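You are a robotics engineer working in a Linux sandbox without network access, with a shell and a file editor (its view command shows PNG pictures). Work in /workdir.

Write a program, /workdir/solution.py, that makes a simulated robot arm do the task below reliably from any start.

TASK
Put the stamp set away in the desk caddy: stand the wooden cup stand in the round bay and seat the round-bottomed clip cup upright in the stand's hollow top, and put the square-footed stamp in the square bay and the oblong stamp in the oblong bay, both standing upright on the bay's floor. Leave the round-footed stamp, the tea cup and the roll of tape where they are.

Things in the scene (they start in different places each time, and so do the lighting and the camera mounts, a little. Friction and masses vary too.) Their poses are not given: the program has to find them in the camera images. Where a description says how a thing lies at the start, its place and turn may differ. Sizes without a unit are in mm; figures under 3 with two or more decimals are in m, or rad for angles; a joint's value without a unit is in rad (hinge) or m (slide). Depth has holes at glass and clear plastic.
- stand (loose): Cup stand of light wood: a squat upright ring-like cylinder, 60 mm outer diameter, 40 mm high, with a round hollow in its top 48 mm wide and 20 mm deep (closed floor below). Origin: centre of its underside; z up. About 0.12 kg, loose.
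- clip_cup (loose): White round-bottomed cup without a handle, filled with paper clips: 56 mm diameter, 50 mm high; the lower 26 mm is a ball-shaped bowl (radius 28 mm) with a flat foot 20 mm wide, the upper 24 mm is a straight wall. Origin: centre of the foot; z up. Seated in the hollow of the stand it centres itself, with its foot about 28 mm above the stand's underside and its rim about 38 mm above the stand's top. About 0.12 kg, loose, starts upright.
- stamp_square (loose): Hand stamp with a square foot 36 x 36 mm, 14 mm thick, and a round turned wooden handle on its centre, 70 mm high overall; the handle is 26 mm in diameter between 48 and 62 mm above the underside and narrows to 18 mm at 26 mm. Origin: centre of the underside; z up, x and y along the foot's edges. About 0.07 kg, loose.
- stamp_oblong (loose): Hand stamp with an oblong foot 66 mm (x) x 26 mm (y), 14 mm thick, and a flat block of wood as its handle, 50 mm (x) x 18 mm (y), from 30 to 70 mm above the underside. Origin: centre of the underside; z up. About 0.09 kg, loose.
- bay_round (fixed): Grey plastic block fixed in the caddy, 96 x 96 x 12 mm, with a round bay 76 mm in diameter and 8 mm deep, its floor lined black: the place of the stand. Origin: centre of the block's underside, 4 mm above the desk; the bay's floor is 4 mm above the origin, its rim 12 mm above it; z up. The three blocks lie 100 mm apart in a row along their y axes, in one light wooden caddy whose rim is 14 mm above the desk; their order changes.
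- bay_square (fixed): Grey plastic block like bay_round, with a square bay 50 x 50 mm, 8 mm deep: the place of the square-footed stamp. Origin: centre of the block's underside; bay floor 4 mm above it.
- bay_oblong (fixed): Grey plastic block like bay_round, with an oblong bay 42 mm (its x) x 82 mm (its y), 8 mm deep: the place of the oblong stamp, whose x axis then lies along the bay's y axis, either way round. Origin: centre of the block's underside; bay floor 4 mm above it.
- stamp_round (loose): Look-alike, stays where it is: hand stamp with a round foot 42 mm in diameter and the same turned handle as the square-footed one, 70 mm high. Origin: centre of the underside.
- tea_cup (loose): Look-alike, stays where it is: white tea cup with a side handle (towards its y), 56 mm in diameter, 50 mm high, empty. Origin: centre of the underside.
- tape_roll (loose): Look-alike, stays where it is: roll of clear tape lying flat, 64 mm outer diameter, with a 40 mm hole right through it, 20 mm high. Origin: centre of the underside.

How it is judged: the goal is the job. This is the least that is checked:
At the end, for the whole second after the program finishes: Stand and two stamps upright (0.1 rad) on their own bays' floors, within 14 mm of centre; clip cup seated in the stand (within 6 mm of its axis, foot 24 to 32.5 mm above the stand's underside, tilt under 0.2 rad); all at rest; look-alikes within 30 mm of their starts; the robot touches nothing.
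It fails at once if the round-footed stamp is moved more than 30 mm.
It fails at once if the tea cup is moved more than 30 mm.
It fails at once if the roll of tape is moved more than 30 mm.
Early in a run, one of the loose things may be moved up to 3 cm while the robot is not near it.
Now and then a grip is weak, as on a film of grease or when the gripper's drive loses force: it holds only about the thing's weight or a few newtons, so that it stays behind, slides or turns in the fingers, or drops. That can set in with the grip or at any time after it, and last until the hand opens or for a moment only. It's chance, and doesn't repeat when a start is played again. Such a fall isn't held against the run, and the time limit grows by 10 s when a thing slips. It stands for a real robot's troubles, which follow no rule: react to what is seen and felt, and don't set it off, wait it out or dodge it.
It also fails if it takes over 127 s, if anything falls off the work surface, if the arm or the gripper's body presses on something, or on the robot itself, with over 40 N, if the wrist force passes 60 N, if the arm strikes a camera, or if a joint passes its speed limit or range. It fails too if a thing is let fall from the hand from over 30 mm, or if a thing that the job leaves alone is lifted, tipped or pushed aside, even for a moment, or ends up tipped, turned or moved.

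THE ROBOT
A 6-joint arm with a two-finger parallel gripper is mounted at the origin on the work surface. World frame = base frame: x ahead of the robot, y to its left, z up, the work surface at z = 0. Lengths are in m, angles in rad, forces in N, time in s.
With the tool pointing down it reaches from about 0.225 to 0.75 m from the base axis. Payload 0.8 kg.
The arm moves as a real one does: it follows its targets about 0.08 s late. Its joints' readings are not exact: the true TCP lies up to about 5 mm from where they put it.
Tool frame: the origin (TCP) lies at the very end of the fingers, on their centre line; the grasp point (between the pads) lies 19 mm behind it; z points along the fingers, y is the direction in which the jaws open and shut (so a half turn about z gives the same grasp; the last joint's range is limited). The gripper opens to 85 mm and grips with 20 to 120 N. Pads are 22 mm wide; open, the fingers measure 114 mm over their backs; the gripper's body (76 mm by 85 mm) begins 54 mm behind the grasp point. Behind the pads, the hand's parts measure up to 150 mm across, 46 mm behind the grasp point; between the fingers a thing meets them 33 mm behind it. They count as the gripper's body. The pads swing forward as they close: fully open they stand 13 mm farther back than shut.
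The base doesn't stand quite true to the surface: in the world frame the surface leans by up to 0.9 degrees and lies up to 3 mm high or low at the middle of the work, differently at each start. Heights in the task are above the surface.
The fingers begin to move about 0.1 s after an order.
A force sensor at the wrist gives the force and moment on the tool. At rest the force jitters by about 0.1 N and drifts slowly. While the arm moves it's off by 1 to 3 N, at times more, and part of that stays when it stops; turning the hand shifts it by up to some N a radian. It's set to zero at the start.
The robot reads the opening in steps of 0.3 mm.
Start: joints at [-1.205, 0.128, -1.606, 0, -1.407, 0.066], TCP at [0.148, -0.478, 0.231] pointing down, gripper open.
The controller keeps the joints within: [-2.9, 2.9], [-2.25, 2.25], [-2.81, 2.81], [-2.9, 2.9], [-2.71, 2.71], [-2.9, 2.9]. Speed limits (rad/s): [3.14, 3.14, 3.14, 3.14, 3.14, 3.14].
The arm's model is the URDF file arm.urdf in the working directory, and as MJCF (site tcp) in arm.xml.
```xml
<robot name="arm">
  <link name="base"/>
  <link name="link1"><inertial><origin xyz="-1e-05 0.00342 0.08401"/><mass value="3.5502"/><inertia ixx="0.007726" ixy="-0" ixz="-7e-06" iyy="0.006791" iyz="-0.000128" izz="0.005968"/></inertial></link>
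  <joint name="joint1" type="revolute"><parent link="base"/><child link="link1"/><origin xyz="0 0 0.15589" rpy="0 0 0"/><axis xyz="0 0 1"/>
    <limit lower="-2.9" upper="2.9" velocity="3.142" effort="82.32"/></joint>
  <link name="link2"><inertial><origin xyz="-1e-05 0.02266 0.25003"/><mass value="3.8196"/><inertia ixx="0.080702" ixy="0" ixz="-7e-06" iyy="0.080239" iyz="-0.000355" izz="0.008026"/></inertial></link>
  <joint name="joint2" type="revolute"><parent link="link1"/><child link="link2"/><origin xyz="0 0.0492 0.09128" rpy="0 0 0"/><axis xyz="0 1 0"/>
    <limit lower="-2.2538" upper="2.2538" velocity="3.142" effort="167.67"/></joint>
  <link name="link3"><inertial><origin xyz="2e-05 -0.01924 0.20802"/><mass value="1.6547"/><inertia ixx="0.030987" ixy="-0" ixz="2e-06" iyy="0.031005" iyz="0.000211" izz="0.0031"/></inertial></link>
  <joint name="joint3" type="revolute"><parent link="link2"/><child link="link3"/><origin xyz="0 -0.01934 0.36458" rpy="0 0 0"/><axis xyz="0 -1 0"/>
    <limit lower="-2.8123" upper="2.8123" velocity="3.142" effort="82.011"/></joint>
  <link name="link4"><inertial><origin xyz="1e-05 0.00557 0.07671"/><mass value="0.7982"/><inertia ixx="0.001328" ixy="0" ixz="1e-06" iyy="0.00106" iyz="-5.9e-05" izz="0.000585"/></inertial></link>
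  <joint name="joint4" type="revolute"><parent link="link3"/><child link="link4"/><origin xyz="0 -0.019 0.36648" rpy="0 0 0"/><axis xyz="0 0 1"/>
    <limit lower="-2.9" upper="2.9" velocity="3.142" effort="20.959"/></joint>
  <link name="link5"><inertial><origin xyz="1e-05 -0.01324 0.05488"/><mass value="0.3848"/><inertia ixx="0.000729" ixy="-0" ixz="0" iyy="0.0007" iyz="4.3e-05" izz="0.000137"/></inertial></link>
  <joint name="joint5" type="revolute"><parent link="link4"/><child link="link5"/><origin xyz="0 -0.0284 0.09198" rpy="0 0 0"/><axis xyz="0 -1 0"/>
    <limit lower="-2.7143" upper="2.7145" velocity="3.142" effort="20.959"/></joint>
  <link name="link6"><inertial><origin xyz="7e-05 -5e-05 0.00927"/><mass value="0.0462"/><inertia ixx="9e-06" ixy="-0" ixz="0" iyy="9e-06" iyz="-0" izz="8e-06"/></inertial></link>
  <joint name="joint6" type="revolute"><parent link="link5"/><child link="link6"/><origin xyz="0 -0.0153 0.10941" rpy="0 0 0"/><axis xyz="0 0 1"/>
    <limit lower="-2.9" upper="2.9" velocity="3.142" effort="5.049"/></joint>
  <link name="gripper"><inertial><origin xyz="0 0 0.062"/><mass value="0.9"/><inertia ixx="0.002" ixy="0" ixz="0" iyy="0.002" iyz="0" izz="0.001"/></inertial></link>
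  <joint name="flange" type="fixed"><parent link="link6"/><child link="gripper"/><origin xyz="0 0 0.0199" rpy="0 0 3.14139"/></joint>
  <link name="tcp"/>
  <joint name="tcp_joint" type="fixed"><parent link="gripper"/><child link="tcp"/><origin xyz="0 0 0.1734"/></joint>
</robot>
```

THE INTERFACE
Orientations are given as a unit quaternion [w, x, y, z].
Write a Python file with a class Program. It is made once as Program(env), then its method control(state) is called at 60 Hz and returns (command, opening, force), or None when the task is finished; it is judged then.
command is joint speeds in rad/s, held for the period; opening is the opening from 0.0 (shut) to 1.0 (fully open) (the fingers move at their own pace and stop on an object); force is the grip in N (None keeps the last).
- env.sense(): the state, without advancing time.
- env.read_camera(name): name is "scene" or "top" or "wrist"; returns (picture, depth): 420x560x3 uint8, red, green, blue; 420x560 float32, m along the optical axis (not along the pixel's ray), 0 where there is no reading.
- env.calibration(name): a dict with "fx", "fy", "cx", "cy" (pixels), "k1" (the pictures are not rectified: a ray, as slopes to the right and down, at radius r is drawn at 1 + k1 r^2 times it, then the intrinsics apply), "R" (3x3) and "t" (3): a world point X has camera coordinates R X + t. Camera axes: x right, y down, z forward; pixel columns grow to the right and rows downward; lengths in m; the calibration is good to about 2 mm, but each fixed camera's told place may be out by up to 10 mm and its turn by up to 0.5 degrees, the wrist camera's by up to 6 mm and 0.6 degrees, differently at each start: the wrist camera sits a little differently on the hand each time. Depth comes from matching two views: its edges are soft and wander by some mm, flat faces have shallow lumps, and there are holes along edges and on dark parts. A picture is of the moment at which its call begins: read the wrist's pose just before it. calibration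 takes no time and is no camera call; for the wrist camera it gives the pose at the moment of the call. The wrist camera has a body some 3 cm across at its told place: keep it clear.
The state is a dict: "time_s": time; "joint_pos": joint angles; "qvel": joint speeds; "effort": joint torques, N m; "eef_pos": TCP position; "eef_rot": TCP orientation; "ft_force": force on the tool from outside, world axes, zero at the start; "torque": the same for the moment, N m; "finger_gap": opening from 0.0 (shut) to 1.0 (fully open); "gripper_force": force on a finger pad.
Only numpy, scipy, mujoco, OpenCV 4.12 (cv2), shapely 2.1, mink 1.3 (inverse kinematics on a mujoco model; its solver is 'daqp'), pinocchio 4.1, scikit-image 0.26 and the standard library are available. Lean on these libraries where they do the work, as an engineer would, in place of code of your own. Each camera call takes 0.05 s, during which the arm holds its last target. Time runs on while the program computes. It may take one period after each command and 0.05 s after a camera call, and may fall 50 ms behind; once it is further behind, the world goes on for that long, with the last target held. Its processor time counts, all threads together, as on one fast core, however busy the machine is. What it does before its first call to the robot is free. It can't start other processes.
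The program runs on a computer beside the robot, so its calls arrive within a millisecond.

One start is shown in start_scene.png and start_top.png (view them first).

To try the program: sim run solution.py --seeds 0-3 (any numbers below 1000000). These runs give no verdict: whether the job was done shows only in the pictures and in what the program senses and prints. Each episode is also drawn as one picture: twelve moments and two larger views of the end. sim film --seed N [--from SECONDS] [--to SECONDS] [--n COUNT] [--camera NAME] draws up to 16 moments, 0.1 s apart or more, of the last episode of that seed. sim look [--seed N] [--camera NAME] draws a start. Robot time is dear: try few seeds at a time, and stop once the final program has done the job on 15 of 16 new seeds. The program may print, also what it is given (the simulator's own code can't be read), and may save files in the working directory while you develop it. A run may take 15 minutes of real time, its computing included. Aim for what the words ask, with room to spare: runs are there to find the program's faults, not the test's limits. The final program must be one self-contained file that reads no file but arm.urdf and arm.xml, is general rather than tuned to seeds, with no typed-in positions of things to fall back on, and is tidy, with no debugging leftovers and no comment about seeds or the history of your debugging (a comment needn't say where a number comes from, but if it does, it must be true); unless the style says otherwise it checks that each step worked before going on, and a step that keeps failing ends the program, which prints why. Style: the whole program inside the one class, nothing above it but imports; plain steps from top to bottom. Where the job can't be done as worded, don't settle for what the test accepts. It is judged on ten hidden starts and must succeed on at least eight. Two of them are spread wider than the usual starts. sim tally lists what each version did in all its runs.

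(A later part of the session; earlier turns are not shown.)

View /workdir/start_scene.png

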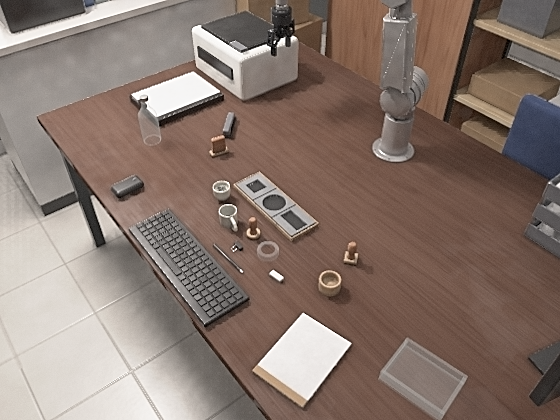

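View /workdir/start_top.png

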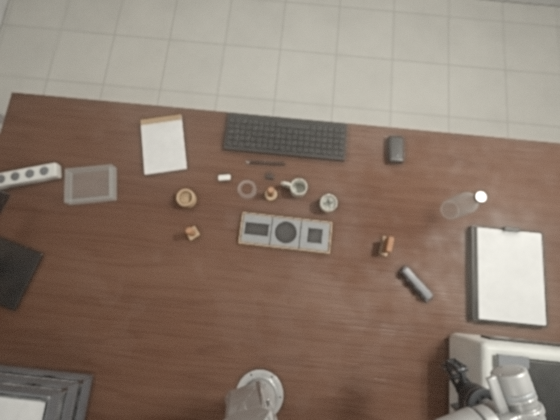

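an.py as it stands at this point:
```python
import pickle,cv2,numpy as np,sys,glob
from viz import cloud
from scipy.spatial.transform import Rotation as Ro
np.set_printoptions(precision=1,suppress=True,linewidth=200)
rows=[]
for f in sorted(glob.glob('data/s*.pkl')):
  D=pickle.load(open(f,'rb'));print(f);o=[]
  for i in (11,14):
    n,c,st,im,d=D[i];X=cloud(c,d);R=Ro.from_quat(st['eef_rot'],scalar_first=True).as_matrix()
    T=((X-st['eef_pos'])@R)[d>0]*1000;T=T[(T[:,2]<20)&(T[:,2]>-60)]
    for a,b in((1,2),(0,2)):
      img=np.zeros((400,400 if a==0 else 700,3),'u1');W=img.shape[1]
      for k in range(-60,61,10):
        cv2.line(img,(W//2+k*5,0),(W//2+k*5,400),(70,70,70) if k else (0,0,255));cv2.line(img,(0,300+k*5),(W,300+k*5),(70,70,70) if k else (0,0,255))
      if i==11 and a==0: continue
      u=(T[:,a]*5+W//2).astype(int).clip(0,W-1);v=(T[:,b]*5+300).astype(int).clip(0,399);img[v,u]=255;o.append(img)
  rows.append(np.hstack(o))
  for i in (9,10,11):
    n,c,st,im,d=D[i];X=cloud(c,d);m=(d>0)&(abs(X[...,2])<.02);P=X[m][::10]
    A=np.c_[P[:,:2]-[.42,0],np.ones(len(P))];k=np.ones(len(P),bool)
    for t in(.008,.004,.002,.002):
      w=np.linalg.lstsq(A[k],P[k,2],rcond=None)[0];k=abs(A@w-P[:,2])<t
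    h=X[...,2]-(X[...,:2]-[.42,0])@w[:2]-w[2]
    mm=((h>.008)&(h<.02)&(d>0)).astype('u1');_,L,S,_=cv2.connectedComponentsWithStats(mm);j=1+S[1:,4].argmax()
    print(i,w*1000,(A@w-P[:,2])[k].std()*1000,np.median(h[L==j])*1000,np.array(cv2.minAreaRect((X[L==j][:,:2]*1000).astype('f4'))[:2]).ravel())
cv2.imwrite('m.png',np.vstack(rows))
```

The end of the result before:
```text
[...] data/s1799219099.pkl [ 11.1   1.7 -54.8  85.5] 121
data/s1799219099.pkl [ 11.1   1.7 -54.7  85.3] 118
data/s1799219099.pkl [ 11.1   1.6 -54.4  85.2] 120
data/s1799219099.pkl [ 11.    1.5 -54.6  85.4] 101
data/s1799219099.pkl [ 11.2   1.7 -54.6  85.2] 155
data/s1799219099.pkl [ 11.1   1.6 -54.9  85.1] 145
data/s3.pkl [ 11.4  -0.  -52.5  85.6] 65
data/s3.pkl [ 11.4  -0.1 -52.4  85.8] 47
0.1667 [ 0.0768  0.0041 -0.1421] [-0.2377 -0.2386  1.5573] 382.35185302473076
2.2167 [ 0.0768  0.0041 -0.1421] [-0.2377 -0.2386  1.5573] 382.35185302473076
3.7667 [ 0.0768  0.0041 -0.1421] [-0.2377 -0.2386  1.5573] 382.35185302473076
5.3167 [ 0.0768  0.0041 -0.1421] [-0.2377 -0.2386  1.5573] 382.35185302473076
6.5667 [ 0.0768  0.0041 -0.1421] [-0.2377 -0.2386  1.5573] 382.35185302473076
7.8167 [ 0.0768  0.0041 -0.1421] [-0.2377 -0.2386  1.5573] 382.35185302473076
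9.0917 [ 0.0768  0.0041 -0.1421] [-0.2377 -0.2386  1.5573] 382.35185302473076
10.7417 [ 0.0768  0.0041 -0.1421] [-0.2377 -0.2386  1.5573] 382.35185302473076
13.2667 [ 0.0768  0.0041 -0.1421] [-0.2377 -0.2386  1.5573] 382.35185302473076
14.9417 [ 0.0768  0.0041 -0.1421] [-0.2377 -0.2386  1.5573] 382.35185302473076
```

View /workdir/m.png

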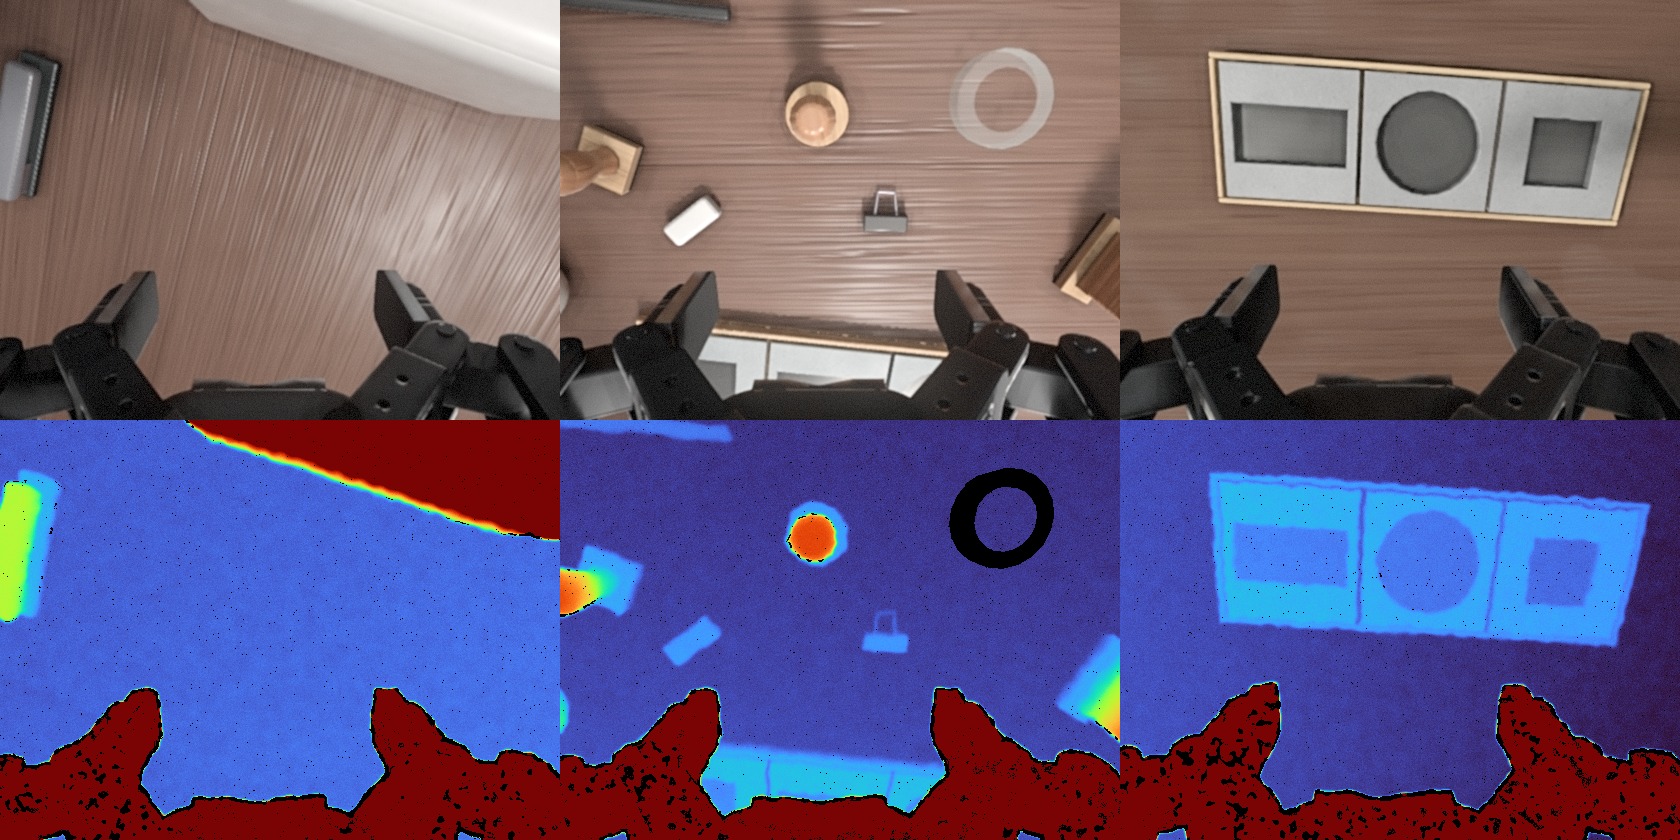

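```bash
cd /workdir; cat > solution.py <<'E'
from types import SimpleNamespace

import cv2
import mink
import mujoco
import numpy as np
from scipy import ndimage
from scipy.interpolate import CubicSpline
from scipy.optimize import least_squares
from scipy.spatial.distance import cdist
from scipy.spatial.transform import Rotation
from skimage.graph import route_through_array


class Program:
    """Puts the stand, the clip cup and two stamps away in the desk caddy.

    The top camera says where to look. The wrist camera finds the bays, tells the things apart
    by fitting their shapes to its depth, and measures how each thing sits in the hand.

    Places are (x, y, height above the desk). A hand pose is (x, y, height, yaw, pitch) of the
    TCP: at pitch 0 the tool points down, and pitch leans it about the jaws' axis.
    Steps that take time are generators, which yield one command a period.
    """

    DT = 1 / 60
    JOB = ("stand", "clip_cup", "stamp_square", "stamp_oblong")
    # grip: height of the grasp point on the thing; width: across the jaws there;
    # radius: of its outline from above; turn: after which it looks the same (0 if round).
    THINGS = {
        "stand": SimpleNamespace(height=0.04, grip=0.032, width=0.06, radius=0.03, turn=0),
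        "clip_cup": SimpleNamespace(height=0.05, grip=0.038, width=0.056, radius=0.028, turn=0),
        "stamp_square": SimpleNamespace(height=0.07, grip=0.051, width=0.026, radius=0.026, turn=np.pi / 2),
        "stamp_oblong": SimpleNamespace(height=0.07, grip=0.051, width=0.018, radius=0.036, turn=np.pi),
        "stamp_round": SimpleNamespace(height=0.07, grip=0.051, width=0.026, radius=0.021, turn=0),
    }
    BAY_SIZES = {"stand": (0.076, 0.076), "stamp_square": (0.05, 0.05), "stamp_oblong": (0.042, 0.082)}
    BAY_FLOOR = 0.008
    CADDY_TOP = 0.016
    CUP_SEAT = 0.028
    STROKE = 0.085
    GRASP_POINT = 0.019
    GRIP_FORCE = 45.0
    CLOSE_VIEW = 0.135
    WIDE_VIEW = 0.23
    ATTEMPTS = 5
    MAP_CORNER = np.array([-0.1, -0.8])
    MAP_SHAPE = (250, 400)
    CELL = 0.004
    SHAPE_CORNER = np.array([-0.06, -0.06, -0.03])

    def __init__(self, env):
        self.env = env
        self.arm = mink.Configuration(mujoco.MjModel.from_xml_path("arm.xml"))
        self.tcp_task = mink.FrameTask("tcp", "site", position_cost=1.0, orientation_cost=0.3)
        self.fields, self.skins = {}, {}
        for name in self.THINGS:
            self.fields[name], self.skins[name] = self.build_shape(name)
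        self.rays = {}
        self.camera_error = np.zeros(3)
        self.desk_planes = []
        self.heights = np.zeros(self.MAP_SHAPE, np.float32)
        self.tall = np.zeros(self.MAP_SHAPE, np.float32)
        self.bays = {}
        self.row_heading = None
        self.last_seen = {}
        self.opening = self.STROKE
        self.state = env.sense()
        self.joints = np.array(self.state["joint_pos"])
        self.pose = np.r_[self.state["eef_pos"], self.joints[0] - self.joints[5], 0.0]
        self.steps = self.run()

    def control(self, state):
        self.state = state
        return next(self.steps, None)

    # ---------------------------------------------------------------- the job

    def run(self):
        try:
            self.calibrate_wrist_camera()
            spots, caddy = self.overview()
            yield from self.survey(spots)
            yield from self.find_bays(caddy)
            for name in self.JOB:
                yield from self.put_away(name)
            yield from self.check_caddy()
            self.say("everything is put away")
        except RuntimeError as reason:
            self.say(f"giving up: {reason}")

    def survey(self, spots):
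        """Look at every spot with the wrist camera and note where the things are."""
        spots = sorted(spots, key=self.bearing)
        while spots:
            view = yield from self.look_at(spots.pop(0), self.WIDE_VIEW)
            for lump in self.lumps(view):
                if not lump.whole or np.linalg.norm(lump.centre - view.eye[:2]) > 0.17:
                    continue
                spots = [spot for spot in spots if np.linalg.norm(spot - lump.centre) > 0.035]
                thing = self.identify(view, lump, lying=False)
                if thing:
                    self.last_seen.setdefault(thing.name, []).append(thing.place[:2])
        square, round_ = (self.last_seen.get(name, []) for name in ("stamp_square", "stamp_round"))
        self.last_seen["stamp_square"] = square + round_
        for name in self.JOB:
            if not self.last_seen.get(name):
                raise RuntimeError(f"{name} is nowhere to be seen")

    def find_bays(self, caddy):
        for height in (0.17, 0.21, 0.25):
            view = yield from self.look_at(caddy, height)
            bays = self.bays_in(view)
            if len(bays) == 3:
                centres = np.array(list(bays.values()))
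                _, spread, axes = np.linalg.svd(centres - centres.mean(0))
                if abs(spread[0] - 0.1 * np.sqrt(2)) < 0.01 and spread[1] < 0.005:
                    self.bays, self.row_heading = bays, np.arctan2(axes[0, 1], axes[0, 0])
                    return
        raise RuntimeError("the three bays of the caddy were not found")

    def put_away(self, name):
        """Pick and place one thing until the camera shows it in its place."""
        for attempt in range(self.ATTEMPTS + 1):
            thing = yield from self.locate(name)
            if self.in_place(thing):
                if name == "stand":
                    self.bays["clip_cup"] = thing.place[:2]
                self.say(f"{name} is in its place")
                return
            if attempt < self.ATTEMPTS:
                trouble = yield from self.pick_and_place(thing)
                if trouble:
                    self.say(f"{name}: {trouble}")
                yield from self.let_go()
        raise RuntimeError(f"{name} is not in its place after {self.ATTEMPTS} attempts")

    def pick_and_place(self, thing):
        """One attempt, up to the opening of the hand. Returns what went wrong, if anything."""
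        name = thing.name
        self.erase(thing)
        grasp, width = self.choose_grasp(thing)

        # Come down around the thing and grip it.
        self.opening = min(width + 0.028, self.STROKE)
        above = np.r_[grasp[:2], 0.115, grasp[3:]]
        yield from self.travel(above)
        if not (yield from self.move([grasp], speed=0.1, watch=self.bump_watch(8.0))):
            return "the hand met something on the way down"
        yield from self.wait(0.1)
        if not (yield from self.grip(width)):
            return "no grip"
        held = self.seen_from_hand(thing, grasp)
        gap = self.gap()

        # Lift it clear of the desk and see that it came along.
        lifted = grasp + [0, 0, 0.022, 0, 0]
        yield from self.move([lifted], speed=0.06)
        gripped, held = held, (yield from self.look_in_hand(held))
        if self.gap() < gap - 0.006 or held is None:
            return "it did not come along"
        if np.linalg.norm(held.place - gripped.place) > 0.012:
            yield from self.lower(grasp[2] + held.place[2] - gripped.place[2])
            return "it slid in the fingers"

        # Carry it over its place.
        goal = self.choose_release(held)
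        bumped = self.bump_watch(12.0)
        arrived = yield from self.carry(held, goal, lambda: bumped() or self.gap() < gap - 0.006)
        self.last_seen[name] = [self.pose[:2]]
        if self.gap() < gap - 0.006:
            return "it fell on the way"
        if not arrived:
            yield from self.lower(0.01)
            return "it met something on the way"

        # Measure it in the hand once more and set it down.
        for _ in range(3):
            held = (yield from self.look_in_hand(held)) or held
            if self.gap() < gap - 0.006:
                return "it fell over its place"
            goal = self.release_pose(held, self.pose[3])
            hover = goal + [0, 0, 0.026 if name == "clip_cup" else 0.018, 0, 0]
            yield from self.move([hover], speed=0.06)
            yield from self.lower(goal[2], give_way=name == "clip_cup")
            if self.pose[2] < goal[2] + 0.005:
                return None
            yield from self.move([hover], speed=0.06)
        yield from self.lower(goal[2])
        return "it does not go down into its place"

    def let_go(self):
        """Open the hand and draw it straight up."""
        self.opening = min(max(self.gap(), 0.03) + 0.022, self.STROKE)
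        yield from self.wait(0.5)
        yield from self.move([np.r_[self.pose[:2], max(self.pose[2], self.CLOSE_VIEW), self.pose[3:]]], speed=0.12)
        self.opening = self.STROKE

    def check_caddy(self):
        """Look over the whole caddy and put back whatever has been disturbed."""
        for _ in range(3):
            middle = np.mean([self.bays[name] for name in self.BAY_SIZES], axis=0)
            view = yield from self.look_at(middle, self.WIDE_VIEW)
            things = [self.identify(view, lump, lying=False) for lump in self.lumps(view)
                      if self.on_caddy(lump.centre[None])[0]]
            placed = [thing.name for thing in things if thing and self.in_place(thing)]
            # The cup hides the stand, but is only at its right height if the stand is in place.
            doubtful = [name for name in self.JOB[1:] if name not in placed]
            for name in doubtful:
                yield from self.put_away(name)
            if len(doubtful) < 2:
                return
        raise RuntimeError("the things do not stay in the caddy")

    def locate(self, name):
        """Find a thing from close by, starting where it was last seen."""
        guesses = self.last_seen[name]
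        around = [guesses[0] + step for step in ((0, 0), (0.13, 0), (-0.13, 0), (0, 0.25), (0, -0.25))]
        tries = [(guess, self.CLOSE_VIEW) for guess in guesses] + [(spot, self.WIDE_VIEW) for spot in around]
        for spot, height in tries:
            view = yield from self.look_at(spot, height)
            thing = self.find_in(view, name, spot)
            if thing and (height > self.CLOSE_VIEW or np.linalg.norm(thing.place[:2] - spot) > 0.025):
                spot = thing.place[:2]
                view = yield from self.look_at(spot, self.CLOSE_VIEW)
                thing = self.find_in(view, name, spot)
            if thing:
                self.last_seen[name] = [thing.place[:2]]
                return thing
        raise RuntimeError(f"{name} was not found again")

    def destination(self, name):
        return np.r_[self.bays[name], self.BAY_FLOOR + (self.CUP_SEAT if name == "clip_cup" else 0)]

    def in_place(self, thing):
        miss = thing.place - self.destination(thing.name)
        if thing.name == "clip_cup":
            centre = thing.place + thing.rotation.apply([0, 0, 0.026])
            in_bay = np.linalg.norm(centre[:2] - self.bays["stand"]) < 0.011
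            return in_bay and abs(miss[2]) < 0.004 and self.tilt(thing) < 0.11
        return np.linalg.norm(miss[:2]) < 0.009 and abs(miss[2]) < 0.004 and self.tilt(thing) < 0.07

    def say(self, text):
        print(f"{self.state['time_s']:6.1f} s  {text}")

    # ---------------------------------------------------------------- grasps and routes

    def choose_grasp(self, thing):
        """The hand pose with the most room that grips the thing, and the width it will grip."""
        spec = self.THINGS[thing.name]
        axis, long_side = thing.rotation.apply([[0, 0, 1], [1, 0, 0]])
        point = thing.place + spec.grip * axis
        tilt = self.tilt(thing)
        if tilt > 0.25:
            # Lean the hand with the thing as far as the desk allows; the rest is made up on release.
            heading = np.arctan2(axis[1], axis[0])
            turns = [(yaw, side * min(tilt, lean)) for lean in (0.8, 0.5)
                     for side, half in ((1, 0), (-1, np.pi)) for yaw in self.yaws(heading + half, 2 * np.pi, point)]
        elif thing.name == "stamp_oblong":
            turns = [(yaw, 0.0) for yaw in self.yaws(np.arctan2(long_side[1], long_side[0]), np.pi, point)]
        else:
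            turns = [(yaw, 0.0) for yaw in self.yaws(self.row_heading, np.pi / 12, point)]
        options = []
        for yaw, pitch in turns:
            _, jaws, fingers = self.hand_rotation(yaw, pitch).as_matrix().T
            width = spec.width
            if thing.name == "stamp_oblong" and abs(jaws @ long_side) > 0.7:
                width = 0.05
            pose = np.r_[point + self.GRASP_POINT * fingers, yaw, pitch]
            lowest = self.CADDY_TOP if self.on_caddy(pose[None, :2])[0] else 0.0
            pose[2] = max(pose[2], lowest + 0.003 + 0.011 * abs(np.sin(pitch)))
            room = self.room(pose, min(width + 0.028, self.STROKE))
            options.append((room - 0.003 * abs(yaw - self.pose[3]) + 0.01 * abs(pitch), room, pose, width))
        for _, room, pose, width in sorted(options, key=lambda option: -option[0]):
            if room > 0.002 and self.plan([np.r_[pose[:2], 0.115, pose[3:]], pose]) is not None:
                return pose, width
        raise RuntimeError(f"there is no room to grip {thing.name}")

    def choose_release(self, held):
        """The hand pose with the most room that has the held thing standing in its place."""
        yaws = self.yaws(self.row_heading, np.pi / 12, self.bays[held.name])
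        poses = np.unique([self.release_pose(held, yaw).round(5) for yaw in yaws], axis=0)
        opening = min(self.gap() + 0.022, self.STROKE)
        scores = [self.room(pose, opening) - 0.003 * abs(pose[3] - self.pose[3])
                  - 0.002 * abs(pose[3] - self.bearing(pose)) for pose in poses]
        for pose in poses[np.argsort(scores)[::-1]]:
            raised = [np.r_[end[:2], 0.12, end[3:]] for end in (self.pose, pose)]
            if self.plan(raised + [pose]) is not None:
                return pose
        raise RuntimeError(f"the arm cannot bring {held.name} to its place")

    def release_pose(self, held, yaw):
        """The hand pose nearest to a yaw that has the held thing upright in its place."""
        axis = held.rotation.apply([0, 0, 1])
        pitch = np.arctan2(-axis[0], -axis[2])
        pitch = pitch if abs(pitch) > 0.04 else 0.0
        turn = self.THINGS[held.name].turn
        if turn:
            side = (self.hand_rotation(yaw, pitch) * held.rotation).apply([1, 0, 0])
            yaw += (self.row_heading - np.arctan2(side[1], side[0]) + turn / 2) % turn - turn / 2
        tcp = self.destination(held.name) - self.hand_rotation(yaw, pitch).apply(held.place)
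        return np.r_[tcp, yaw, pitch]

    def yaws(self, first, step, spot):
        """The yaws first + k * step that the last joint can reach over a spot."""
        yaws = first + step * np.arange(-30, 31)
        return yaws[np.abs(yaws - self.bearing(spot)) < 2.7]

    def room(self, pose, opening):
        """Sideways distance from the hand to whatever stands as high as its parts, up to 25 mm."""
        half = opening / 2
        outlines = [(0.012, half, half + 0.014, 0.0), (0.018, half, half + 0.022, -0.04),
                    (0.02, 0.04, 0.075, -0.062), (0.043, 0.0, 0.043, -0.073), (0.05, 0.0, 0.05, -0.18)]
        parts = [(x, side * y, z) for reach, inner, outer, z in outlines for side in (-1, 1)
                 for x in (-reach, 0, reach) for y in (inner, (inner + outer) / 2, outer)]
        parts += [(x, y, -0.122) for x in (0.055, 0.078, 0.1) for y in (-0.02, 0.004, 0.026)]
        parts = pose[:3] + self.hand_rotation(*pose[3:]).apply(parts)
        corner = np.maximum(self.cell(parts.min(0)) - 8, 0)
        far = self.cell(parts.max(0)) + 8
        patch = np.maximum(self.heights, self.tall)[corner[0]:far[0], corner[1]:far[1]]
        cells = np.argwhere(patch > parts[:, 2].min() - 0.002)
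        distances = cdist(parts[:, :2], self.cell_centre(cells + corner))
        return distances[patch[tuple(cells.T)] > parts[:, 2:] - 0.002].min(initial=0.025)

    def carry(self, held, goal, watch):
        """Carry the held thing to above the goal pose: around what stands on the desk, and low."""
        spec = self.THINGS[held.name]
        hang = goal[2] - self.destination(held.name)[2]
        if max(abs(self.pose[4]), abs(goal[4])) > 0.2:
            floor = self.widened(0.2) + 0.03 + hang
        else:
            floor = np.maximum.reduce([self.widened(spec.radius + 0.018) + hang,
                                       self.widened(self.gap() / 2 + 0.032), self.widened(0.1) - 0.045])
        excess = np.maximum(floor - hang - 0.02, 0)
        cost = 1 + 100 * excess + 100 * ndimage.gaussian_filter(excess, 5)
        reach = np.linalg.norm(self.cell_centre(np.moveaxis(np.indices(self.MAP_SHAPE), 0, -1)), axis=-1)
        cost[(reach < 0.28) | (reach > 0.7)] += 50
        cells, _ = route_through_array(cost, tuple(self.cell(self.pose)), tuple(self.cell(goal)))
        share = np.linspace(0, 1, max(len(cells), 2))[:, None]
        path = self.pose + share * (goal - self.pose)
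        if len(cells) > 2:
            detour = ndimage.gaussian_filter1d(self.cell_centre(np.array(cells)) - path[:, :2], 5, axis=0)
            path[:, :2] += detour - (1 - share) * detour[0] - share * detour[-1]
        needed = np.maximum(floor[tuple(self.cell(path).T)] + 0.012, hang + 0.025)
        path[:, 2] = ndimage.gaussian_filter1d(ndimage.maximum_filter1d(needed, 17), 4)
        return ((yield from self.move(path[:1], speed=0.12, watch=watch))
                and (yield from self.move(path[1:], speed=0.14, watch=watch)))

    def travel(self, goal):
        """Move the empty hand to a pose, over the top of anything tall on the way."""
        line = np.linspace(self.pose, goal, 40)
        height = self.widened(0.09)[tuple(self.cell(line).T)].max() + 0.02
        if height > min(self.pose[2], goal[2]):
            for end in (self.pose, goal):
                yield from self.move([np.r_[end[:2], max(height, end[2]), end[3:]]])
        yield from self.move([goal])

    # ---------------------------------------------------------------- arm and gripper

    def command(self, joints):
        speeds = np.clip((joints - self.joints) / self.DT, -2.7, 2.7)
        self.joints = self.joints + speeds * self.DT
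        return speeds, self.opening / self.STROKE, self.GRIP_FORCE

    def wait(self, seconds):
        for _ in range(round(seconds / self.DT)):
            yield self.command(self.joints)

    def solve(self, pose, joints):
        """Joint angles near the given ones for a hand pose; None if it is out of reach."""
        target = np.r_[pose[:2], pose[2] + self.desk_level(pose[:2])]
        rotation = mink.SO3(self.hand_rotation(*pose[3:]).as_quat(scalar_first=True))
        self.tcp_task.set_target(mink.SE3.from_rotation_and_translation(rotation, target))
        self.arm.update(joints)
        for _ in range(8):
            self.arm.integrate_inplace(mink.solve_ik(self.arm, [self.tcp_task], 1.0, "daqp", 1e-8), 1.0)
            if np.linalg.norm(self.tcp_task.compute_error(self.arm)) < 1e-4:
                joints = self.arm.q
                clear_of_limits = np.all(np.abs(joints) < self.arm.model.jnt_range[:, 1] - 0.06)
                return joints if clear_of_limits and joints[4] < -0.2 and joints[2] < -0.25 else None
        return None

    def plan(self, poses):
        """Evenly spaced hand poses and joint angles along straight lines through the poses."""
        corners = np.vstack([self.pose, poses])
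        along = np.r_[0, np.cumsum(np.linalg.norm(np.diff(corners, axis=0) * [1, 1, 1, 0.1, 0.2], axis=1) + 1e-9)]
        marks = np.linspace(0, along[-1], 3 + int(along[-1] / 0.02))
        path = np.column_stack([np.interp(marks, along, column) for column in corners.T])
        joints = [self.joints]
        for pose in path[1:]:
            joints.append(self.solve(pose, joints[-1]))
            if joints[-1] is None:
                return None
        return path, np.array(joints)

    def move(self, poses, speed=0.3, watch=lambda: False):
        """Move smoothly through the poses. Stops short and returns False if the watch says so."""
        plan = self.plan(poses)
        if plan is None:
            raise RuntimeError(f"the arm cannot reach {np.round(poses[-1], 3)}")
        path, joints = plan
        length = np.linalg.norm(np.diff(path[:, :3], axis=0), axis=1).sum()
        swing = np.abs(np.diff(joints, axis=0)).max() * (len(joints) - 1)
        duration = max(length / speed, swing / 1.2, 1.6 * np.sqrt(length), 0.6 * np.sqrt(swing), self.DT)
        spline = CubicSpline(np.linspace(0, 1, len(path)), np.hstack([path, joints]))
        phase = np.linspace(0, 1, int(duration / self.DT) + 2)[1:]
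        for row in spline(phase ** 3 * (10 - 15 * phase + 6 * phase ** 2)):
            if watch():
                return False
            self.pose = row[:5]
            yield self.command(row[5:])
        return True

    def bump_watch(self, limit):
        start = np.array(self.state["ft_force"])
        return lambda: np.linalg.norm(self.state["ft_force"] - start) > limit

    def lower(self, height, give_way=False):
        """Lower the hand until what it holds is carried from below, or to just under a height.

        With give_way it also yields to sideways force, so that a ball finds its seat.
        """
        yield from self.wait(0.15)
        samples = []
        for _ in range(5):
            yield from self.wait(self.DT)
            samples.append(self.state["ft_force"])
        rest = np.mean(samples, axis=0)
        trail = [(self.pose, self.joints)] * 3
        while self.pose[2] > height - 0.005:
            force = self.state["ft_force"] - rest
            if force[2] > 3.0 or np.linalg.norm(force) > 12.0:
                # The arm lags its target: take back part of what it has yet to travel.
                self.pose, joints = trail[-3]
                yield self.command(joints)
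                break
            step = np.array([0, 0, -0.022 if self.pose[2] > height + 0.011 else -0.012, 0, 0])
            push = np.linalg.norm(force[:2])
            if give_way and push > 0.7:
                step[:3] = *(force[:2] / push * min(0.004 * push, 0.008)), -0.003
            joints = self.solve(self.pose + step * self.DT, self.joints)
            if joints is None:
                raise RuntimeError("the arm cannot lower the hand")
            self.pose = self.pose + step * self.DT
            yield self.command(joints)
            trail.append((self.pose, self.joints))
        yield from self.wait(0.1)

    def grip(self, width):
        """Shut the hand; True if it stops on something of about that width."""
        self.opening = 0.0
        gaps = []
        while len(gaps) < 18 or (len(gaps) < 120 and gaps[-9] - gaps[-1] > 0.0004):
            yield from self.wait(self.DT)
            gaps.append(self.gap())
        return abs(self.gap() - width) < 0.007

    def gap(self):
        return self.state["finger_gap"] * self.STROKE

    @staticmethod
    def hand_rotation(yaw, pitch):
        return Rotation.from_euler("xyz", [np.pi, pitch, yaw])

    @staticmethod
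    def bearing(spot):
        return np.arctan2(spot[1], spot[0])

    # ---------------------------------------------------------------- cameras

    def snapshot(self, camera):
        """One depth picture as points in the world and in the tool frame."""
        state, lens = self.env.sense(), self.env.calibration(camera)
        _, depth = self.env.read_camera(camera)
        if camera not in self.rays:
            pixels = np.indices(depth.shape, np.float32)[::-1].reshape(2, -1).T[:, None].copy()
            matrix = np.array([[lens["fx"], 0, lens["cx"]], [0, lens["fy"], lens["cy"]], [0, 0, 1]])
            slopes = cv2.undistortPoints(pixels, matrix, np.array([lens["k1"], 0, 0, 0]))
            self.rays[camera] = np.dstack([slopes.reshape(*depth.shape, 2), np.ones_like(depth)])
        hand = Rotation.from_quat(state["eef_rot"], scalar_first=True).as_matrix()
        eye = -np.array(lens["R"]).T @ lens["t"]
        if camera == "wrist":
            eye = eye - hand @ self.camera_error
        rays = self.rays[camera] @ np.float32(lens["R"])
        points = np.float32(eye) + rays * depth[..., None]
        # Soft edges leave points hanging between surfaces, where the depth changes steeply.
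        filled = np.where(depth > 0, depth, cv2.medianBlur(depth, 3))
        steep = np.hypot(cv2.Sobel(filled, -1, 1, 0), cv2.Sobel(filled, -1, 0, 1)) / 8 * lens["fx"]
        return SimpleNamespace(eye=eye, rays=rays, points=points, seen=depth > 0, sharp=steep < 3.5 * depth,
                               in_tool=(points - np.float32(state["eef_pos"])) @ np.float32(hand),
                               eye_in_tool=(eye - state["eef_pos"]) @ hand)

    def calibrate_wrist_camera(self):
        """Find the error in the camera's told place from where it shows the open pads."""
        views = [self.snapshot("wrist") for _ in range(3)]
        x, y, z = np.vstack([view.in_tool[view.seen & (view.in_tool[..., 2] < 0)] for view in views]).T
        pads = (np.abs(x) < 0.022) & (np.abs(np.abs(y) - self.STROKE / 2) < 0.014) & (z > -0.06)
        middle = pads & (np.abs(z + 0.032) < 0.008)
        left, right = (np.median(y[middle & (np.abs(x) < 0.005) & (side * y > 0)]) for side in (-1, 1))
        behind_face = np.maximum(left - y, y - right)
        front = np.median(x[middle & (behind_face > 0.001) & (behind_face < 0.004)])
        root = np.percentile(z[pads & (np.abs(behind_face) < 0.001) & (np.abs(x - front + 0.005) < 0.005)], 2)
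        # An open pad's front edge is 11 mm off the tool's axis, and its root 51 mm behind the TCP.
        self.camera_error = np.array([front - 0.011, (left + right) / 2, root + 0.051])
        if not np.all(np.abs(self.camera_error) < 0.012):
            raise RuntimeError("the wrist camera does not show the pads where they should be")

    def level(self, view, use, tolerance):
        """Fit the desk's plane, and give the view's points as heights above it."""
        points = view.points[::4, ::4][use[::4, ::4]].astype(float)
        points = points[np.abs(points[:, 2]) < 0.035]
        design = np.c_[points[:, :2], np.ones(len(points))]
        plane = np.array([0, 0, np.percentile(points[:, 2], 40)])
        for band in (4, 3, 2, 1, 1):
            near = np.abs(design @ plane - points[:, 2]) < band * tolerance
            plane = np.linalg.lstsq(design[near], points[near, 2], rcond=None)[0]
        view.points[..., 2] -= view.points[..., :2] @ np.float32(plane[:2]) + np.float32(plane[2])
        view.eye[2] -= view.eye[:2] @ plane[:2] + plane[2]
        return plane

    def desk_level(self, spot):
        """The desk's z at a spot, trusting most the wrist views taken nearest to it."""
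        if not self.desk_planes:
            return 0.0
        planes = np.array(self.desk_planes)
        weights = (np.sum((planes[:, :2] - spot) ** 2, axis=1) + 0.003) ** -2
        return np.average(planes[:, 2:] @ np.r_[spot, 1], weights=weights)

    def overview(self):
        """From the top camera: a rough height map, the spots where small things stand, and the caddy."""
        view = self.snapshot("top")
        reach = np.linalg.norm(view.points[..., :2], axis=-1)
        self.level(view, view.seen & (reach < 0.75) & (view.points[..., 0] > 0.1), 0.005)
        points = view.points[view.seen & (view.points[..., 2] < 0.22)]
        rough = self.grid(points)
        rough = np.where(rough < -0.5, cv2.dilate(rough, np.ones((3, 3))), rough).clip(0)
        rough = cv2.medianBlur(rough, 3)
        self.heights = np.maximum(np.where(rough > 0.012, rough, 0), self.grid(self.clear_things(view, ~view.seen, 3)))
        # A clear bottle shows only its cap, so tall things are taken as wider than they look.
        self.tall = cv2.dilate(np.where(rough > 0.11, rough, 0), self.disc(0.025))

        spots = []
        labels, _ = ndimage.label(rough > 0.024)
        for label, box in enumerate(ndimage.find_objects(labels), 1):
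            cells = np.argwhere(labels[box] == label) + [box[0].start, box[1].start]
            spot = self.cell_centre(cells).mean(0)
            small = len(cells) >= 5 and np.ptp(cells, axis=0).max() * self.CELL < 0.19
            if small and rough[tuple(cells.T)].max() < 0.1 and spot[0] > 0.1 and 0.22 < np.linalg.norm(spot) < 0.76:
                spots.append(spot)

        # The caddy is a low slab of about 110 x 310 mm with bare desk around it.
        x, y = (np.indices((91, 91)) - 45) * self.CELL
        reach = np.linalg.norm(self.cell_centre(np.moveaxis(np.indices(self.MAP_SHAPE), 0, -1)), axis=-1)
        slab = np.float32(np.clip(1 - np.abs(rough - 0.014) / 0.011, 0, 1))
        match = np.zeros(self.MAP_SHAPE, np.float32)
        for angle in np.arange(0, np.pi, np.pi / 18):
            across, along = np.abs(x * np.cos(angle) + y * np.sin(angle)), np.abs(y * np.cos(angle) - x * np.sin(angle))
            inside = (across < 0.055) & (along < 0.155)
            border = (across < 0.075) & (along < 0.175) & ~inside
            match = np.maximum(match, cv2.filter2D(slab, -1, inside / inside.sum() - border / border.sum()))
        match[(reach < 0.22) | (reach > 0.68)] = 0
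        return spots, self.cell_centre(np.array(np.unravel_index(match.argmax(), match.shape)))

    def look_at(self, spot, height):
        """Bring the wrist camera over a spot, take a view and enter it in the height map."""
        poses = []
        for yaw in self.bearing(spot) + np.array([0, 0.6, -0.6, 1.2, -1.2]):
            tcp = spot - 0.055 * np.array([np.cos(yaw), np.sin(yaw)])
            tcp *= np.clip(np.linalg.norm(tcp), 0.26, 0.68) / np.linalg.norm(tcp)
            poses.append(np.r_[tcp, height, yaw, 0])
        pose = max(poses, key=lambda pose: self.room(pose, self.STROKE))
        if self.room(pose, self.STROKE) < 0.01:
            pose[2] = max(height, self.WIDE_VIEW + 0.02)
        yield from self.travel(pose)
        yield from self.wait(0.2)
        return self.desk_view()

    def desk_view(self):
        view = self.snapshot("wrist")
        hand = np.uint8(view.seen & (view.in_tool[..., 2] < 0.004))
        view.hand = cv2.dilate(cv2.morphologyEx(hand, cv2.MORPH_CLOSE, np.ones((21, 21))), np.ones((13, 13))) > 0
        view.good = view.sharp & ~view.hand
        self.desk_planes.append(np.r_[view.eye[:2], self.level(view, view.good, 0.002)])
        fresh = self.grid(np.vstack([view.points[view.good], self.clear_things(view, ~view.seen & ~view.hand, 7)]))
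        self.heights = np.where(fresh > -0.5, np.where(fresh > 0.005, fresh, 0), self.heights)
        return view

    def clear_things(self, view, holes, size):
        """Points for the broad holes in the depth, taken as clear things as high as the tape."""
        rays = view.rays[cv2.morphologyEx(np.uint8(holes), cv2.MORPH_OPEN, np.ones((size, size))) > 0]
        points = view.eye + rays * (0.012 - view.eye[2]) / rays[:, 2:]
        points[:, 2] = 0.021
        return points

    def bays_in(self, view):
        """The centres of the bays in a view: hollows of the right size in the caddy's top."""
        height = cv2.medianBlur(np.ascontiguousarray(view.points[..., 2]), 5)
        top = np.abs(height - self.CADDY_TOP) < 0.004
        labels, count = ndimage.label(cv2.morphologyEx(np.uint8(~top), cv2.MORPH_OPEN, np.ones((11, 11))))
        bays = {}
        for label in range(1, count + 1):
            rays = view.rays[labels == label]
            if not 500 < len(rays) < 20000:
                continue
            outline = (view.eye + rays * (self.CADDY_TOP - 0.002 - view.eye[2]) / rays[:, 2:])[:, :2]
            centre, size, _ = cv2.minAreaRect(np.float32(outline))
            for name, wanted in self.BAY_SIZES.items():
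                if np.abs(np.sort(size) - wanted).max() < 0.009:
                    bays[name] = np.array(centre)
        return bays

    def look_in_hand(self, held):
        """Measure the held thing's pose in the tool frame; None if it is not seen there."""
        yield from self.wait(0.15)
        view = self.snapshot("wrist")
        near = view.sharp & np.all(np.abs(view.in_tool - [0, 0, 0.012]) < [0.065, 0.045, 0.06], axis=-1)
        points, world = view.in_tool[near], view.points[near]
        below = self.widened(0.008)[tuple(self.cell(world).T)] + self.desk_level(self.pose[:2])
        between_pads = np.abs(points[:, 1]) < self.gap() / 2 - 0.002
        points = self.thin(points[(world[:, 2] > below + 0.005) & (between_pads | (points[:, 2] > 0.003))])
        if len(points) < 40:
            return None
        fits = []
        for slide, swing in ((0, 0), (0.015, 0), (0.005, 0.5), (0.005, -0.5)):
            turn, pivot = Rotation.from_euler("y", swing), np.array([0, 0, -self.GRASP_POINT])
            place = pivot + turn.apply(held.place - pivot) + [0, 0, slide]
            fits.append(self.fit(held.name, points, place, turn * held.rotation))
            self.judge(fits[-1], points, points, view.eye_in_tool)
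            if fits[-1].support > 0.85 * len(points):
                break
        best = max(fits, key=lambda fit: fit.score)
        return best if best.score > 0.5 * len(points) else None

    def seen_from_hand(self, thing, pose):
        back = self.hand_rotation(*pose[3:]).inv()
        return SimpleNamespace(name=thing.name, place=back.apply(thing.place - pose[:3]), rotation=back * thing.rotation)

    # ---------------------------------------------------------------- shapes

    def build_shape(self, name):
        """A thing's signed distance field on a 1 mm grid, and points on its surface."""
        x, y, z = np.indices((120, 120, 130)) + 1000 * self.SHAPE_CORNER[:, None, None, None] + 0.5
        r = np.hypot(x, y)
        handle = r < np.interp(z, [14, 18, 26, 48, 62, 67, 70], [11, 9.5, 9, 13, 13, 10.5, 7])
        if name == "stand":
            solid = (r < 30) & ((r > 24) | (z < 20))
        elif name == "clip_cup":
            solid = (np.hypot(r, np.minimum(z - 26, 0)) < 28) & ((r > 24.5) | (z < 37))
        elif name == "stamp_square":
            solid = handle | (np.abs(x) < 18) & (np.abs(y) < 18) & (z < 14)
        elif name == "stamp_oblong":
            solid = (np.abs(x) < 25) & (np.abs(y) < 9) | (np.abs(x) < 33) & (np.abs(y) < 13) & (z < 14)
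        else:
            solid = handle | (r < 21) & (z < 14)
        solid &= (z > 0) & (z < 1000 * self.THINGS[name].height)
        field = np.where(solid, 0.5 - ndimage.distance_transform_edt(solid), ndimage.distance_transform_edt(~solid) - 0.5)
        skin = (np.argwhere(field == -0.5) + 0.5) / 1000 + self.SHAPE_CORNER
        return np.float32(field / 1000), self.thin(skin)

    def distance(self, name, points, place, matrix):
        index = ((points - place) @ matrix - self.SHAPE_CORNER) * 1000 - 0.5
        return ndimage.map_coordinates(self.fields[name], index.T, order=1, mode="nearest")

    def fit(self, name, points, place, rotation):
        """Move a shape from a first guess until its surface passes through the points."""
        points = points[::1 + len(points) // 400]
        middle = np.array([0, 0, self.THINGS[name].height / 2])
        centre, start = place + rotation.apply(middle), rotation.as_matrix()

        def posed(change):
            matrix = cv2.Rodrigues(change[3:] / 30)[0] @ start
            return centre + change[:3] / 1000 - matrix @ middle, matrix

        def misfit(change):
            return np.r_[1000 * self.distance(name, points, *posed(change)), 0.05 * change]

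        def slopes(change):
            base = misfit(change)
            return np.column_stack([(misfit(change + step) - base) / 0.2 for step in 0.2 * np.eye(6)])

        change = np.zeros(6)
        for loss, scale in (("soft_l1", 2.0), ("cauchy", 1.0)):
            change = least_squares(misfit, change, slopes, loss=loss, f_scale=scale, max_nfev=12, ftol=1e-3).x
        place, matrix = posed(change)
        return SimpleNamespace(name=name, place=place, rotation=Rotation.from_matrix(matrix))

    def judge(self, thing, points, surroundings, eye):
        """Score a fit: points on its surface count for it, points seen through it against it."""
        pose = thing.place, thing.rotation.as_matrix()
        thing.support = np.sum(np.abs(self.distance(thing.name, points, *pose)) < 0.0015)
        towards = eye - surroundings
        towards /= np.linalg.norm(towards, axis=1, keepdims=True)
        depth = np.min([self.distance(thing.name, surroundings + step * towards, *pose)
                        for step in (0.004, 0.009, 0.016, 0.028, 0.045)], axis=0)
        thing.score = thing.support - 2 * np.sum(depth < -0.0015)

    def lumps(self, view):
        """The separate small things that stand above the desk and the caddy in a view."""
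        raised = view.good & (view.points[..., 2] > 0.006)
        raised[raised] = (view.points[raised, 2] > self.CADDY_TOP + 0.003) | ~self.on_caddy(view.points[raised, :2])
        points = view.points[raised]
        border = np.pad(ndimage.binary_dilation(view.hand, iterations=2)[3:-3, 3:-3], 3, constant_values=True)[raised]
        cells = tuple(self.cell(points).T)
        cores = self.grid(points) > 0.02
        labels, count = ndimage.label(ndimage.binary_dilation(cores, iterations=1), np.ones((3, 3)))
        scene = view.points[view.good]
        for label in range(1, count + 1):
            mine = labels[cells] == label
            core = points[mine & (points[:, 2] > 0.02)]
            if len(core) < 100 or np.ptp(core[:, :2], axis=0).max() > 0.16 or core[:, 2].max() > 0.11:
                continue
            top = np.percentile(core[:, 2], 97)
            crown = core[core[:, 2] > top - 0.016, :2]
            centre = np.array(cv2.minAreaRect(crown)[0])
            around = np.linalg.norm(points[:, :2] - centre, axis=1) < 0.036
            nearby = scene[np.abs(scene[:, :2] - centre).max(axis=1) < 0.065]
            yield SimpleNamespace(centre=centre, top=top, crown=crown, whole=border[mine].sum() < 5,
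                                  points=self.thin(points[mine | around]), nearby=self.thin(nearby))

    def identify(self, view, lump, lying):
        """The thing whose shape explains a lump best, with its pose; None if none does."""
        guesses = []
        long_side = np.linalg.eigh(np.cov(lump.crown.T))[1][:, 1]
        for name, spec in self.THINGS.items():
            base = lump.top - spec.height
            if -0.006 < base < (0.045 if name == "clip_cup" else 0.02):
                headings = self.bearing(long_side) + np.array([0, 0.52, 1.05] if name == "stamp_square" else [0])
                guesses += [(name, np.r_[lump.centre, base], Rotation.from_euler("z", heading)) for heading in headings]
            if lying:
                for heading in np.arange(8) * np.pi / 4:
                    rotation = Rotation.from_euler("xz", [np.pi / 2, heading])
                    middle = np.r_[lump.points[:, :2].mean(0), lump.top - min(spec.radius, spec.width / 2 + 0.005)]
                    guesses.append((name, middle - rotation.apply([0, 0, spec.height / 2]), rotation))
        fits = [self.fit(name, lump.points, place, rotation) for name, place, rotation in guesses]
        for fit in fits:
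            self.judge(fit, lump.points, lump.nearby, view.eye)
        best = max(fits, key=lambda fit: fit.score, default=None)
        if best and best.support > 80 and best.score > 0.7 * best.support and best.support > 0.5 * len(lump.points):
            return best
        return None

    def find_in(self, view, name, spot):
        """A named thing in a view: upright near the spot if it is, otherwise anywhere and anyhow."""
        unknown = []
        for lump in sorted(self.lumps(view), key=lambda lump: np.linalg.norm(lump.centre - spot)):
            thing = self.identify(view, lump, lying=False)
            if thing and thing.name == name:
                return thing
            if not thing and lump.whole:
                unknown.append(lump)
        for lump in unknown[:2]:
            thing = self.identify(view, lump, lying=True)
            if thing and thing.name == name:
                return thing
        return None

    @staticmethod
    def tilt(thing):
        return np.arccos(np.clip(thing.rotation.as_matrix()[2, 2], -1, 1))

    @staticmethod
    def thin(points):
        """One point from every 2 mm cube."""
        keys = np.floor(points / 0.002).astype(np.int64) @ [1, 2048, 2048 ** 2]
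        return points[np.unique(keys, return_index=True)[1]].astype(float)

    # ---------------------------------------------------------------- height map

    def cell(self, points):
        cells = np.floor((np.asarray(points)[..., :2] - self.MAP_CORNER) / self.CELL).astype(int)
        return np.clip(cells, 0, np.array(self.MAP_SHAPE) - 1)

    def cell_centre(self, cells):
        return self.MAP_CORNER + (cells + 0.5) * self.CELL

    def grid(self, points):
        """The highest of the points in each cell of the map; -1 where there is none."""
        heights = np.full(self.MAP_SHAPE, -1, np.float32)
        np.maximum.at(heights.ravel(), self.cell(points) @ [self.MAP_SHAPE[1], 1], np.float32(points[:, 2]))
        return heights

    def disc(self, radius):
        return cv2.getStructuringElement(cv2.MORPH_ELLIPSE, (2 * round(radius / self.CELL) + 1,) * 2)

    def widened(self, radius):
        return cv2.dilate(np.maximum(self.heights, self.tall), self.disc(radius))

    def erase(self, thing):
        """Take a thing that is about to be picked up out of the height map."""
        outline = self.grid(thing.place + thing.rotation.apply(self.skins[thing.name])) > -0.5
        cells = np.argwhere(cv2.dilate(np.uint8(outline), self.disc(0.008)))
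        spots = self.cell_centre(cells)
        left = np.where(self.on_caddy(spots), self.CADDY_TOP, 0)
        if thing.name == "clip_cup":
            in_stand = np.linalg.norm(spots - self.bays["clip_cup"], axis=1) < 0.03
            left[in_stand] = self.BAY_FLOOR + self.THINGS["stand"].height
        self.heights[tuple(cells.T)] = left

    def on_caddy(self, spots):
        if not self.bays:
            return np.zeros(len(spots), bool)
        offset = spots - np.mean([self.bays[name] for name in self.BAY_SIZES], axis=0)
        cos, sin = np.cos(self.row_heading), np.sin(self.row_heading)
        return (np.abs(offset @ [cos, sin]) < 0.16) & (np.abs(offset @ [-sin, cos]) < 0.06)
E
cat > off.py <<'E'
import pickle,numpy as np,sys,glob,time,cv2
from solution import Program
np.set_printoptions(precision=1,suppress=True,linewidth=200)
class Env:
    def __init__(s,D): s.D=D;s.i=2
    def sense(s): return s.D[s.i][2]
    def calibration(s,n): return s.D[s.i][1]
    def read_camera(s,n): return s.D[s.i][3:]
if __name__=='__main__':
 ims=[]
 for f in sorted(glob.glob('data/s*.pkl')):
  e=Env(pickle.load(open(f,'rb')));p=Program(e);t=time.time();p.calibrate_wrist_camera();print(f,p.camera_error*1000,time.time()-t)
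  e.i=0;t=time.time();sp,c=p.overview();print(np.array(sp)*1000,c*1000,time.time()-t,p.tall.max())
  h0=np.maximum(p.heights,p.tall)
  for i in range(3,12):
    e.i=i;t=time.time();v=p.desk_view();print(i,'%.2f'%(time.time()-t),{k:b*1000 for k,b in p.bays_in(v).items()})
    J=p.judge;log=[]
    def j(th,*a): J(th,*a);log.append((th.name[-6:],int(th.support),int(th.score)))
    p.judge=j
    for l in p.lumps(v):
      log.clear();t=time.time();th=p.identify(v,l,False)
      print('   ',l.centre*1000,'%.0f'%(l.top*1000),l.whole,len(l.points),th and (th.name,th.place*1000,round(float(p.tilt(th)),3)),log,'%.2f'%(time.time()-t))
    p.judge=J
  ims.append(np.hstack([cv2.applyColorMap(np.clip(h/.09*255,0,255).astype('u1')[::-1,::-1],cv2.COLORMAP_TURBO) for h in(h0,p.heights)]))
 cv2.imwrite('m.png',cv2.resize(np.vstack(ims),None,fx=2,fy=2,interpolation=0))
E
OMP_NUM_THREADS=1 python off.py
```

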